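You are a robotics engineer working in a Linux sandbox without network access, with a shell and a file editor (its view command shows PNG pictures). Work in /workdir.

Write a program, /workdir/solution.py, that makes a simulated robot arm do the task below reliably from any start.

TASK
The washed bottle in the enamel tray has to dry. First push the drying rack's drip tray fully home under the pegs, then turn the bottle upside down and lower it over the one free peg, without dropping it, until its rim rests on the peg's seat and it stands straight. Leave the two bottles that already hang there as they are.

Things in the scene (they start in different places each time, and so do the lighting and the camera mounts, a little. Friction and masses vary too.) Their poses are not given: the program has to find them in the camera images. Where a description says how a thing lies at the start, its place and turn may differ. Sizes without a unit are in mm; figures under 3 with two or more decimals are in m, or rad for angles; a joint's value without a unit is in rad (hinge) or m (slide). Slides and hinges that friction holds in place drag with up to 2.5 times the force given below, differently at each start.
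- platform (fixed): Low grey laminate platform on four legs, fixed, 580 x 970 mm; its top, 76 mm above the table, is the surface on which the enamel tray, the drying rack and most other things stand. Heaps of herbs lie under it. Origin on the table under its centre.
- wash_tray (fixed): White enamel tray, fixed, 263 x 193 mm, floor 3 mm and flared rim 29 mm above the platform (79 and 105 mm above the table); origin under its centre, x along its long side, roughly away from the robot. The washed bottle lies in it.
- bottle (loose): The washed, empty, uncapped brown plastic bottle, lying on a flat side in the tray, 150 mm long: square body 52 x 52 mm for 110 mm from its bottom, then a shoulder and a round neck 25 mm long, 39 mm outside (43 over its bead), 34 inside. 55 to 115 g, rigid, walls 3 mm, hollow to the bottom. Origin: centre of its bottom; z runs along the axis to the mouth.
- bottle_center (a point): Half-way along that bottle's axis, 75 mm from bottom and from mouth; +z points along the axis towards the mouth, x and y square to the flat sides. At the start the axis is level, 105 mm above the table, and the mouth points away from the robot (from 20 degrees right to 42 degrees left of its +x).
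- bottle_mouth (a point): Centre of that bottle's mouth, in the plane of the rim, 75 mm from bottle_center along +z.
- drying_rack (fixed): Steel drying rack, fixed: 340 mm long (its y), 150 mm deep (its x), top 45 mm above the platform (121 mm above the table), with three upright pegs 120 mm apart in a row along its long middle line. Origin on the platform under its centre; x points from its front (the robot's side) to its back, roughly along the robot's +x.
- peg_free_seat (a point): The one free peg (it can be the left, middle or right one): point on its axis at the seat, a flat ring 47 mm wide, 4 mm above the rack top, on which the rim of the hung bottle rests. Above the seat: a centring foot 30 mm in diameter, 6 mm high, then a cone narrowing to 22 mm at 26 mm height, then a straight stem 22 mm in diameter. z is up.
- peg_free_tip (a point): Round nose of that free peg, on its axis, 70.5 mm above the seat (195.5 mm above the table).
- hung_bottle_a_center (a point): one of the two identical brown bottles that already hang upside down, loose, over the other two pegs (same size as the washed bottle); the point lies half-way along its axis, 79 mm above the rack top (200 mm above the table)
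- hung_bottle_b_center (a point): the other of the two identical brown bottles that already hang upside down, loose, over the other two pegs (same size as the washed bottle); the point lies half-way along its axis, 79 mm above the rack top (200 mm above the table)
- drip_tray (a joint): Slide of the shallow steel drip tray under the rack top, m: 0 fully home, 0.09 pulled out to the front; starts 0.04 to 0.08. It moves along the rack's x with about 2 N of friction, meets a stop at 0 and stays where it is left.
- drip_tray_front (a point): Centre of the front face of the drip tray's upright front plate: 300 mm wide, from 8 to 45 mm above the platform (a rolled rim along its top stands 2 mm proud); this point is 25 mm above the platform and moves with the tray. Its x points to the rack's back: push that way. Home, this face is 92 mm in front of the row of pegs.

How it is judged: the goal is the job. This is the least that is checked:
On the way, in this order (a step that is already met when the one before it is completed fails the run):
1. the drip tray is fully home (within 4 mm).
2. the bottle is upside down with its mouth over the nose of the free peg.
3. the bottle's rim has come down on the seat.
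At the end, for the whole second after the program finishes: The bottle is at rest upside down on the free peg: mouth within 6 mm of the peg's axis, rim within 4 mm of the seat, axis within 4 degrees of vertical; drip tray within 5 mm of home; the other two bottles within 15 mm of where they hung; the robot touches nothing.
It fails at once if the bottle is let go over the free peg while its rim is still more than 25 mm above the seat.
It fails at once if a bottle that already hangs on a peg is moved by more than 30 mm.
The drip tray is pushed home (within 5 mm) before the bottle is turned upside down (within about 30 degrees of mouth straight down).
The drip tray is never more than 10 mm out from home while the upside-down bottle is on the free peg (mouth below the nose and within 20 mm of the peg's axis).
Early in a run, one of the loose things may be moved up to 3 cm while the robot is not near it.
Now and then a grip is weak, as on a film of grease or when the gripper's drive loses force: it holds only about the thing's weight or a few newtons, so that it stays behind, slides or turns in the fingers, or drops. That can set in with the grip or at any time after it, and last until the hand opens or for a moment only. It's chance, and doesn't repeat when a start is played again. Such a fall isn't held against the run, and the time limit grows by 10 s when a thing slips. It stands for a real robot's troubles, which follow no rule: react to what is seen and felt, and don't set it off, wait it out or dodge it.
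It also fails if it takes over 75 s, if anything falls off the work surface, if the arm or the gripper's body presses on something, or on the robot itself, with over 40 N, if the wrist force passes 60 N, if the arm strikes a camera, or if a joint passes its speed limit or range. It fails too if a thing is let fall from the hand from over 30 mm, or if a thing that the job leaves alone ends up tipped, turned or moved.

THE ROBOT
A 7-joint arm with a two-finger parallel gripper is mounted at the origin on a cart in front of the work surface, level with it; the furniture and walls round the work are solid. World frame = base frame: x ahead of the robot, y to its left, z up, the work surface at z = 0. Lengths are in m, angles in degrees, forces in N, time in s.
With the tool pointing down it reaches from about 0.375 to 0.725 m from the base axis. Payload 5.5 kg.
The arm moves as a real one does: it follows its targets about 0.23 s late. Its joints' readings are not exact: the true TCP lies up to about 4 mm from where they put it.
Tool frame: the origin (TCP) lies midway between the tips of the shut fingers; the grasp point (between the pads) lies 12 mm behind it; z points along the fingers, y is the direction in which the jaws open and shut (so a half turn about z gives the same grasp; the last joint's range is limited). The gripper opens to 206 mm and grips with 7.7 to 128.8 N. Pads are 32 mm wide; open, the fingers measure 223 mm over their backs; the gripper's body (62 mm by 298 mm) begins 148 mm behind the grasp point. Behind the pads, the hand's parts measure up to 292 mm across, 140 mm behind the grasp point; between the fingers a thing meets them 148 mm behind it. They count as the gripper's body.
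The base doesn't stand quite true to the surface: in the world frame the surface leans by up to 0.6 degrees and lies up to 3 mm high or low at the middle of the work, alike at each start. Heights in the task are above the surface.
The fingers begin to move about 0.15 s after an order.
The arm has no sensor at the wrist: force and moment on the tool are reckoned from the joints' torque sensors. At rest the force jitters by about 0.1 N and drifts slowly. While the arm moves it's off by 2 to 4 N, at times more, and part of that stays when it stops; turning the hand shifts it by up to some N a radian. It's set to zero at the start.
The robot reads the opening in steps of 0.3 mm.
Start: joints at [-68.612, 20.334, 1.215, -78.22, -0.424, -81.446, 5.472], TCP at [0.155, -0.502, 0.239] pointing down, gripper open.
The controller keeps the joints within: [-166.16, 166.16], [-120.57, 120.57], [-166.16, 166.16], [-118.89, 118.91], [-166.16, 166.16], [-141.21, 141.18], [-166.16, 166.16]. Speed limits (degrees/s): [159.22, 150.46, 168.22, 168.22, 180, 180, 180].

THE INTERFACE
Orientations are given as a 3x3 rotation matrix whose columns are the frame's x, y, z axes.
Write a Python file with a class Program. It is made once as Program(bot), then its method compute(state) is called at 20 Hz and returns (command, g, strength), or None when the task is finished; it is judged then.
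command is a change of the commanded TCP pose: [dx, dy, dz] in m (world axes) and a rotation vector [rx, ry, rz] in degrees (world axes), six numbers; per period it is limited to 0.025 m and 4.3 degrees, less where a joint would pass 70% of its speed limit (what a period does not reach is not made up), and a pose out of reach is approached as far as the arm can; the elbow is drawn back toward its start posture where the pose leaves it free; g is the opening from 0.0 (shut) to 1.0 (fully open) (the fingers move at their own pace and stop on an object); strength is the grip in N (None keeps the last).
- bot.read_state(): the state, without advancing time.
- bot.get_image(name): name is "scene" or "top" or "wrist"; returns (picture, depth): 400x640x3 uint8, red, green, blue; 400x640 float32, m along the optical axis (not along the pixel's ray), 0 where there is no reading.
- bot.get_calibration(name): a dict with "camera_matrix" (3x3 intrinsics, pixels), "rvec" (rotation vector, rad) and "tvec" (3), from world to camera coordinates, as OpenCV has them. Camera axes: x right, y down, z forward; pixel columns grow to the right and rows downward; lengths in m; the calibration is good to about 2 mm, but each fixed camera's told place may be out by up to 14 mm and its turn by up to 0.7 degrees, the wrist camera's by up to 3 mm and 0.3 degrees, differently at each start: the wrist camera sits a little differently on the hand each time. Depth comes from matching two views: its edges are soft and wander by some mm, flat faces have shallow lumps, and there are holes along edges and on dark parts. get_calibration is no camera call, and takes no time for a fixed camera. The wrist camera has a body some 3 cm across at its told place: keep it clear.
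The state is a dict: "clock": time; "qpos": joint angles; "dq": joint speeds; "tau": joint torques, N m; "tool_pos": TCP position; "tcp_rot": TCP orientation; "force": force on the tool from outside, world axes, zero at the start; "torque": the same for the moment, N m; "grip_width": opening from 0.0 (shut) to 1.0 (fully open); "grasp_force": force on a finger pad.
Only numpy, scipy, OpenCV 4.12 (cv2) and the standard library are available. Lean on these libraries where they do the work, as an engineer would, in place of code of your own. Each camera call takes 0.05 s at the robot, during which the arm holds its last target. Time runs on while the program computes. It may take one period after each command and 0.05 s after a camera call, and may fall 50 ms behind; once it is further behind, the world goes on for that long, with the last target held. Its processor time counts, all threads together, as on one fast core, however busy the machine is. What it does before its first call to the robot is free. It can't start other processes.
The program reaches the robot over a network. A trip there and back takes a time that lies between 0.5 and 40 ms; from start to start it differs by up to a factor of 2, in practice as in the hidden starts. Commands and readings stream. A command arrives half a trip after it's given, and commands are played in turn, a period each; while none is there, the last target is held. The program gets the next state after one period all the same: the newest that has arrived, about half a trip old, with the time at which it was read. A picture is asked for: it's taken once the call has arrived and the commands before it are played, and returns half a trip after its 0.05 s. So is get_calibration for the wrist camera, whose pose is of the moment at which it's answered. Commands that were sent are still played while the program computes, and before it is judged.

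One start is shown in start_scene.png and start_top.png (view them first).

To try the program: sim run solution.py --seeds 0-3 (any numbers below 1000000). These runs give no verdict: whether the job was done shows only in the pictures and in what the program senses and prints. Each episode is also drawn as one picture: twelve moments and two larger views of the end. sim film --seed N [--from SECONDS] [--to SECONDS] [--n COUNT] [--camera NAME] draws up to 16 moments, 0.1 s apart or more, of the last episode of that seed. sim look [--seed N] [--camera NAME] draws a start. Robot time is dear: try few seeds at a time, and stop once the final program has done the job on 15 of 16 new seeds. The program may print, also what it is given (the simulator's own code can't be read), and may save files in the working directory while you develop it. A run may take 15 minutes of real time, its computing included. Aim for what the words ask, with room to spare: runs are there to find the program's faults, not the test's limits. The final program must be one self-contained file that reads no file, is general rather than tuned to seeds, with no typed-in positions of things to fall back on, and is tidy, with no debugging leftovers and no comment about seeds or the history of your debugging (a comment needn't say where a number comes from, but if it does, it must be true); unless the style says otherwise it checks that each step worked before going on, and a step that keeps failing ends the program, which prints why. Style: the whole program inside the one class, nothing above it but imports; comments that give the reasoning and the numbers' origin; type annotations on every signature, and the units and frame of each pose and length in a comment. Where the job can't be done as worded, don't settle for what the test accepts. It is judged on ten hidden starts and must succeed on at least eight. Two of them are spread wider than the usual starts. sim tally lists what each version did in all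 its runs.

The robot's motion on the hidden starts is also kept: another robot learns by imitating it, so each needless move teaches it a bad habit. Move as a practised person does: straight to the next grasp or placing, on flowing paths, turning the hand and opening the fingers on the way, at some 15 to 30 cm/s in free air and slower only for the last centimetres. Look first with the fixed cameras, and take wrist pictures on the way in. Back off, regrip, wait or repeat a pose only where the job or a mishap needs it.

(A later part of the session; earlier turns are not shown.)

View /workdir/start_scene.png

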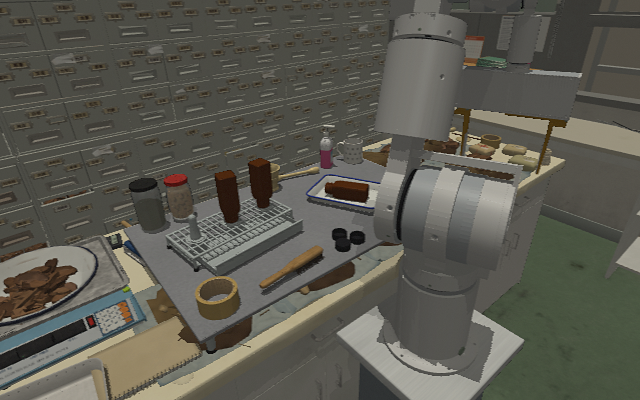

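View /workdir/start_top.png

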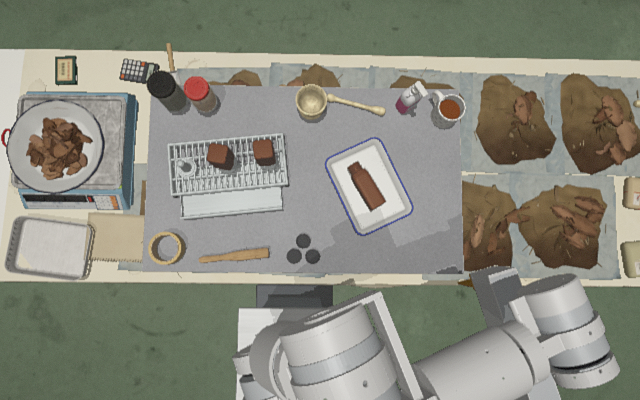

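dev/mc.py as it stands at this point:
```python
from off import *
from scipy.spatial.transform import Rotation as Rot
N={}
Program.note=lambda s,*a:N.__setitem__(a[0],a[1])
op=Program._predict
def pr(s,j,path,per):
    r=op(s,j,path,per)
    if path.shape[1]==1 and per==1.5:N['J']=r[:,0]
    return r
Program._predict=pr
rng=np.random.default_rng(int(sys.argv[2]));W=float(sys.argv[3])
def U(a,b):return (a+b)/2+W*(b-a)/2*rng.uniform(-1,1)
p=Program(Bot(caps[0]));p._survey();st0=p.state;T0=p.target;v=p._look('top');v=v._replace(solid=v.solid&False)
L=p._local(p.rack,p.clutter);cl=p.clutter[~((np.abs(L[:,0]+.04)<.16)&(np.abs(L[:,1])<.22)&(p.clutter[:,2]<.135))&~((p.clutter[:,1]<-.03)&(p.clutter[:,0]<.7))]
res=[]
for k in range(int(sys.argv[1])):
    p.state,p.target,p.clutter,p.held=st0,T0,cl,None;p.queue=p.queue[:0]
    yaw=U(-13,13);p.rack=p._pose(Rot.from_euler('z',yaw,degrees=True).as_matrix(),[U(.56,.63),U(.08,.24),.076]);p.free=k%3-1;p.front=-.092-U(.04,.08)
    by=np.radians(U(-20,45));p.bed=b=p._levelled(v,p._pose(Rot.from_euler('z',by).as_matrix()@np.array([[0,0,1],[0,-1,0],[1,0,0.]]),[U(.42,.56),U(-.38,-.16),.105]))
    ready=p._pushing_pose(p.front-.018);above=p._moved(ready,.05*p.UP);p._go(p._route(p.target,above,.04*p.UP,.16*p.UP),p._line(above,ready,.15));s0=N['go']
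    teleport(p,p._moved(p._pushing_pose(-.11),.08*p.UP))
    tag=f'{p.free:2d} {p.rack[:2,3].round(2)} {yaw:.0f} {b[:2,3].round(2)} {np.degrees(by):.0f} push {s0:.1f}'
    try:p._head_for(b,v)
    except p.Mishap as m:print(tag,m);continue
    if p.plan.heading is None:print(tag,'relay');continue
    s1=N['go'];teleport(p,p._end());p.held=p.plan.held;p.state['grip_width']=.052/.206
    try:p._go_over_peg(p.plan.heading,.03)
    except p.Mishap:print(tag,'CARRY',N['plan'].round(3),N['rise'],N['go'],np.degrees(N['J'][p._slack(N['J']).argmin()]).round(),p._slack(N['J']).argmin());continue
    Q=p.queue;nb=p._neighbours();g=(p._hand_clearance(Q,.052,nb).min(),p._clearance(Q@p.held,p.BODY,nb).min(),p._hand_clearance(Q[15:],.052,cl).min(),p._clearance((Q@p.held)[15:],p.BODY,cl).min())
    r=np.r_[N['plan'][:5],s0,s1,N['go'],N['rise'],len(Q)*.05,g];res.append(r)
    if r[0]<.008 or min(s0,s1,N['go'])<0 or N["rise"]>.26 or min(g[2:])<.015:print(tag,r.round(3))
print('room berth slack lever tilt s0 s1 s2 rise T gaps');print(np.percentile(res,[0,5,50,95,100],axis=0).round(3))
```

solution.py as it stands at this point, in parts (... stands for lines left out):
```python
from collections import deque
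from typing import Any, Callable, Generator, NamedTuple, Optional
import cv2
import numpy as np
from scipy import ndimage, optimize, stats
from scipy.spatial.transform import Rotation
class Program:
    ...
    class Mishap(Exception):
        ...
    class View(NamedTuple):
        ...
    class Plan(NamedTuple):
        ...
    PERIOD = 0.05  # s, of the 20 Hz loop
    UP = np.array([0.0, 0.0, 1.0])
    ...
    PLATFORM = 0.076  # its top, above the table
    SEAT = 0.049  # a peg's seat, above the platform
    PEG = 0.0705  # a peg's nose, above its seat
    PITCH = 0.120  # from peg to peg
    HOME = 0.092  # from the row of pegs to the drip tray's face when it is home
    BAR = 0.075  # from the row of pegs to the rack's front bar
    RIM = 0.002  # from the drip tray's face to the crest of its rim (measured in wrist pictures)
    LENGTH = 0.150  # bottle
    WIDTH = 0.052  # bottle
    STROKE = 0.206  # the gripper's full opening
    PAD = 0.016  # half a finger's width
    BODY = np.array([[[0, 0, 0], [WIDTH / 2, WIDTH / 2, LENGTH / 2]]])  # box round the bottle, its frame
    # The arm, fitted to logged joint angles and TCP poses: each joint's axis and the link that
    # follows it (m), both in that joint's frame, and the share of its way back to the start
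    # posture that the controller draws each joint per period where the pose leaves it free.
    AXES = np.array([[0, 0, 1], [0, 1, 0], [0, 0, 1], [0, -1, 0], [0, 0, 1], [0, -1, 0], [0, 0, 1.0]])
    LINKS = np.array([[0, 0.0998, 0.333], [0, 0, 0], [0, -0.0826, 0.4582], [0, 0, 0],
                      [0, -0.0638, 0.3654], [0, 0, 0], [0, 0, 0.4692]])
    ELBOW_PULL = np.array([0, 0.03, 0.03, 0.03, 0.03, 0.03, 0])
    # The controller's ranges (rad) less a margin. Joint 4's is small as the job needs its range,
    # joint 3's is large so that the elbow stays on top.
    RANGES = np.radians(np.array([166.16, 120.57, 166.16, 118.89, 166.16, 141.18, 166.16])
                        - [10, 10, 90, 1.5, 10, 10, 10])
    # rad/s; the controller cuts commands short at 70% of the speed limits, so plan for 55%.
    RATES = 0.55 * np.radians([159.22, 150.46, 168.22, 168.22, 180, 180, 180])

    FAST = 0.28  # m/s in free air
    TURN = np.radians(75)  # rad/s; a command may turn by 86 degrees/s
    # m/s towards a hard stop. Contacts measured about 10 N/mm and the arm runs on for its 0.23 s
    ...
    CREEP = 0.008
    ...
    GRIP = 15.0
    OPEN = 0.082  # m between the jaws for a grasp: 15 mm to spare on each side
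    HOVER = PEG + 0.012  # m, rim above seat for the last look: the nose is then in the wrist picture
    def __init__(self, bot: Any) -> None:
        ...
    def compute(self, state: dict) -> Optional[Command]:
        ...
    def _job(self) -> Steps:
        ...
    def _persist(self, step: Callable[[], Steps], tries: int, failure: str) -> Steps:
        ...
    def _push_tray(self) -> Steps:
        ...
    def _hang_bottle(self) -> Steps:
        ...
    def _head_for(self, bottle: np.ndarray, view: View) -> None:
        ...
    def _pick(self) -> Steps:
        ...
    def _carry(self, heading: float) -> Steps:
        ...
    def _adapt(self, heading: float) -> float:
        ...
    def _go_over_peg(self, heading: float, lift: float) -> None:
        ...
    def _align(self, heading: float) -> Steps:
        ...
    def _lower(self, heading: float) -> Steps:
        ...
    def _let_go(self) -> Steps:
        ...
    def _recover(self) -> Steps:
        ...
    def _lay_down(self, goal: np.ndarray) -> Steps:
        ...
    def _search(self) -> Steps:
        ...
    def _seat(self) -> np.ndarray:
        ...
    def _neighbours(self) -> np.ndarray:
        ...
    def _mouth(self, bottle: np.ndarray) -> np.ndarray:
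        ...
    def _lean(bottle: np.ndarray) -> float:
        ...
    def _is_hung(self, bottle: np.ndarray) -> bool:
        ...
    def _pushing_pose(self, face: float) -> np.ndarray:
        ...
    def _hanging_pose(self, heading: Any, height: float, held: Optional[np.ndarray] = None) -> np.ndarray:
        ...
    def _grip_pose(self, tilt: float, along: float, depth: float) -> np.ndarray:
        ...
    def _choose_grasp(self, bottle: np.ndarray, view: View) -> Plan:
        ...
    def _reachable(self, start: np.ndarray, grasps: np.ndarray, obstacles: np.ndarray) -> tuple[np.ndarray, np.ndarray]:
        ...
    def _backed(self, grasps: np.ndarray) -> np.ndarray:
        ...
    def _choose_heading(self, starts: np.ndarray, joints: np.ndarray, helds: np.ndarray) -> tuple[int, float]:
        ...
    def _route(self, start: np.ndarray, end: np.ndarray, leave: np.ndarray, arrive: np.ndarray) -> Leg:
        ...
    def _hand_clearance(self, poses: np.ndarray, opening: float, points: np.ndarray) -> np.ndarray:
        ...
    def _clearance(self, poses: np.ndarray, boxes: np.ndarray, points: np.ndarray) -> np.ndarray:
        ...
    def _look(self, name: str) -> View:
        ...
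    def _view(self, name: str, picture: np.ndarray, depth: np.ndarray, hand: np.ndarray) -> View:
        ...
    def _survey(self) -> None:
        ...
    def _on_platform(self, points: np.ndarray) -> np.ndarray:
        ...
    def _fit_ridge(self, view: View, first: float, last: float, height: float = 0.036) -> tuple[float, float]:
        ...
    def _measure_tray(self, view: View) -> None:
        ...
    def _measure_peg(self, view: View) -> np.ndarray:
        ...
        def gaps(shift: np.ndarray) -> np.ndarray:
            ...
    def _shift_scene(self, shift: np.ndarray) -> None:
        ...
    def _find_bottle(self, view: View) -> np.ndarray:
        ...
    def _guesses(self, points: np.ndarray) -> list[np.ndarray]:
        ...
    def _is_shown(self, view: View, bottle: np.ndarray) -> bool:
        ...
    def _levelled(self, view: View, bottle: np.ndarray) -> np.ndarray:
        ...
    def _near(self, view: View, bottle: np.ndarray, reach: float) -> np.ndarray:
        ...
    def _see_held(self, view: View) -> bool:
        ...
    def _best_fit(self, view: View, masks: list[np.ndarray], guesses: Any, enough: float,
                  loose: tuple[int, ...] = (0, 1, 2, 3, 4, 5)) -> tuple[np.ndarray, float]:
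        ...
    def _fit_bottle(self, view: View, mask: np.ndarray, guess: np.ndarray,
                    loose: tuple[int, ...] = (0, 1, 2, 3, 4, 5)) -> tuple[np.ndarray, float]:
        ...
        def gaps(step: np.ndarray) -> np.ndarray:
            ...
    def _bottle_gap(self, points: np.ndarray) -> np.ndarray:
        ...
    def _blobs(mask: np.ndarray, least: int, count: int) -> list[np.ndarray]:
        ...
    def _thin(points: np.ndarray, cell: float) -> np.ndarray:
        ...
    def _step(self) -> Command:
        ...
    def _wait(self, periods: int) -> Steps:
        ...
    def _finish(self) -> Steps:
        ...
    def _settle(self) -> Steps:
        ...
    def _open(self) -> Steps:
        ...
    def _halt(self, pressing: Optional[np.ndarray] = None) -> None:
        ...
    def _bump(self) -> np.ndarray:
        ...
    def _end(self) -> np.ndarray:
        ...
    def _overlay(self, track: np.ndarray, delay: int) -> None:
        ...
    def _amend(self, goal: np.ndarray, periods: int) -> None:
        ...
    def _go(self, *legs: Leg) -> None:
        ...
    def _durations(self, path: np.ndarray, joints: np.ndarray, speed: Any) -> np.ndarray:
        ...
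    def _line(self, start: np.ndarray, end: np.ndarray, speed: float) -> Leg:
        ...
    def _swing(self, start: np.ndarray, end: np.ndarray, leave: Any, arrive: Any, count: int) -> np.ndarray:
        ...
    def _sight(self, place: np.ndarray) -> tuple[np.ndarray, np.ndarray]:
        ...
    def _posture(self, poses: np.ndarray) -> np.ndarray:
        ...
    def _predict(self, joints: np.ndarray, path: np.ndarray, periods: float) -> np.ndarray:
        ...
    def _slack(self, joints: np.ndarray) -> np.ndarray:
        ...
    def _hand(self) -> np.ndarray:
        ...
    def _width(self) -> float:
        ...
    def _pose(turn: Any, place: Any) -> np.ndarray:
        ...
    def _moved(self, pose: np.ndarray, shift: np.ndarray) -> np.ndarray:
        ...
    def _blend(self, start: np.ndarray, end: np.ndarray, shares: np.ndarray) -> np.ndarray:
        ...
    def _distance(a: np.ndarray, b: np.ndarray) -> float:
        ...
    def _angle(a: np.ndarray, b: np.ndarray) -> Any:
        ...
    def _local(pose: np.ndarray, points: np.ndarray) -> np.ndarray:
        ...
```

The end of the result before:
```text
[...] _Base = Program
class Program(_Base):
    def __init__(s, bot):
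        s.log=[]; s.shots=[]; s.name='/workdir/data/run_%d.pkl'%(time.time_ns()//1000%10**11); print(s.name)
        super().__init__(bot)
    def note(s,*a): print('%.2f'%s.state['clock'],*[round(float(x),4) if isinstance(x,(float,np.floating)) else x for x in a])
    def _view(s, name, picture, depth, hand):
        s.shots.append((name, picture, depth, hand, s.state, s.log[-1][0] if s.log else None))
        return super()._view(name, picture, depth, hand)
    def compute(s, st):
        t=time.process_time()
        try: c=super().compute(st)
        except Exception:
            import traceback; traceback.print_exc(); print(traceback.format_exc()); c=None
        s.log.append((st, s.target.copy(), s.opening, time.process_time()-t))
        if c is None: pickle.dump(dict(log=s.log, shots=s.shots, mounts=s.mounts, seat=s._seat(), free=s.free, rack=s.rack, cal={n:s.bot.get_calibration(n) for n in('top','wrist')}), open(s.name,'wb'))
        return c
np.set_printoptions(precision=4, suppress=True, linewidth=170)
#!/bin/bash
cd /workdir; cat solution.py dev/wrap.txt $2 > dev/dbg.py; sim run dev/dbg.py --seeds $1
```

```bash
cd /workdir && cp solution.py dev/v5_noted.py && python3 - <<'E'
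s=open('solution.py').read()
s=s.replace('''    # The controller's ranges (rad) less a margin. Joint 4's is small as the job needs its range,
    # joint 3's is large so that the elbow stays on top.
''','''    # The controller's ranges (rad) less a margin. Joint 4's is small as the job needs its range.
''').replace("[10, 10, 90, 1.5,","[10, 10, 10, 1.5,")
open('solution.py','w').write(s)
m=open('dev/mc.py').read()
m=m.replace("len(Q)*.05,g]","len(Q)*.05,g,np.degrees(np.abs(N['J'][:,2]).max()),np.degrees(N['J'][:,1].min())]").replace("min(g[2:])<.015","min(g[2:])<.015 or r[-2]>76")
open('dev/mc.py','w').write(m)
E
cd dev; export OMP_NUM_THREADS=1 OPENBLAS_NUM_THREADS=1; python3 mc.py 150 1 1 | cut -c1-220
```

```text
 0 [0.6  0.08] -2 [ 0.47 -0.21] 15 push 2.0 [  0.006   0.074   3.657   0.011  15.      2.02   10.855   0.212   0.16    3.4     0.016   0.003   0.137   0.085  38.302 -11.773]
 0 [0.59 0.22] -9 [ 0.42 -0.23] 18 push 10.7 [  0.03    0.105   4.285   0.015  35.     10.705   2.549   0.711   0.12    4.3     0.016   0.003   0.134   0.115 139.47  -40.471]
 1 [0.62 0.22] 11 [ 0.53 -0.33] -4 push 8.2 [  0.05    0.049   6.566   0.016  40.      8.244   4.992   3.186   0.16    4.15    0.016   0.003   0.125   0.055  79.639 -18.719]
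 0 [0.59 0.08] -8 [ 0.43 -0.24] 7 push 2.8 [  0.015   0.082   1.69    0.011  15.      2.803   8.976  -0.947   0.12    3.35    0.016   0.003   0.136   0.092  37.049 -10.911]
 1 [0.6  0.21] -1 [ 0.48 -0.3 ] 4 push 7.0 [  0.049   0.043   4.892   0.016  40.      7.049   3.026   1.045   0.16    4.9     0.016   0.003   0.122   0.055 114.869 -48.154]
 0 [0.59 0.1 ] -3 [ 0.47 -0.21] 17 push 3.7 [  0.01    0.09    3.728   0.034  30.      3.724   3.524   0.66    0.16    3.65    0.016   0.003   0.137   0.086 101.285 -24.34 ]
 1 [0.56 0.09] -11 [ 0.44 -0.26] 14 push 1.8 [  0.053   0.112   6.723   0.015  35.      1.79    4.58    2.518   0.16    3.7     0.016   0.003   0.136   0.112  84.788 -18.458]
 0 [0.61 0.11] -4 [ 0.45 -0.37] 5 push 5.8 [  0.019   0.087   6.184   0.036  45.      5.816   8.255   6.611   0.12    3.65    0.016   0.003   0.134   0.077  92.323 -18.426]
 1 [0.59 0.1 ] 2 [ 0.54 -0.16] 32 push 2.7 [  0.059   0.106  18.3     0.013  25.      2.673  16.53    8.488   0.32    4.05    0.016   0.003   0.139   0.12   78.077 -18.051]
 0 [0.57 0.18] 6 [ 0.44 -0.2 ] 41 push 1.8 [  0.019   0.148   7.476   0.056  45.      1.828  14.593   8.308   0.12    4.45    0.016   0.003   0.135   0.106 131.688 -18.521]
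 0 [0.59 0.19] 9 [ 0.45 -0.24] -10 push 1.1 [ 0.008  0.045  5.248  0.011 10.     1.1   11.278  3.411  0.12   3.6    0.016  0.003  0.126  0.106 25.389 -4.734]
room berth slack lever tilt s0 s1 s2 rise T gaps
[[  0.006   0.039   1.69    0.011  10.      0.579   2.549  -0.947   0.      2.9     0.016   0.003   0.088   0.055   4.961 -48.154]
 [  0.016   0.043   3.345   0.011  15.      1.262   3.044   0.924   0.      3.05    0.016   0.003   0.105   0.055   7.741 -18.257]
 [  0.055   0.086   6.52    0.013  25.      5.013   8.117   4.193   0.12    3.5     0.016   0.003   0.122   0.093  24.946  -3.971]
 [  0.069   0.114  25.164   0.035  45.     12.418  26.001  23.93    0.16    4.105   0.016   0.003   0.139   0.112  77.068  19.389]
 [  0.074   0.148  28.817   0.056  45.     16.568  29.041  32.99    0.32    4.9     0.016   0.003   0.141   0.12  139.47   25.008]]
```

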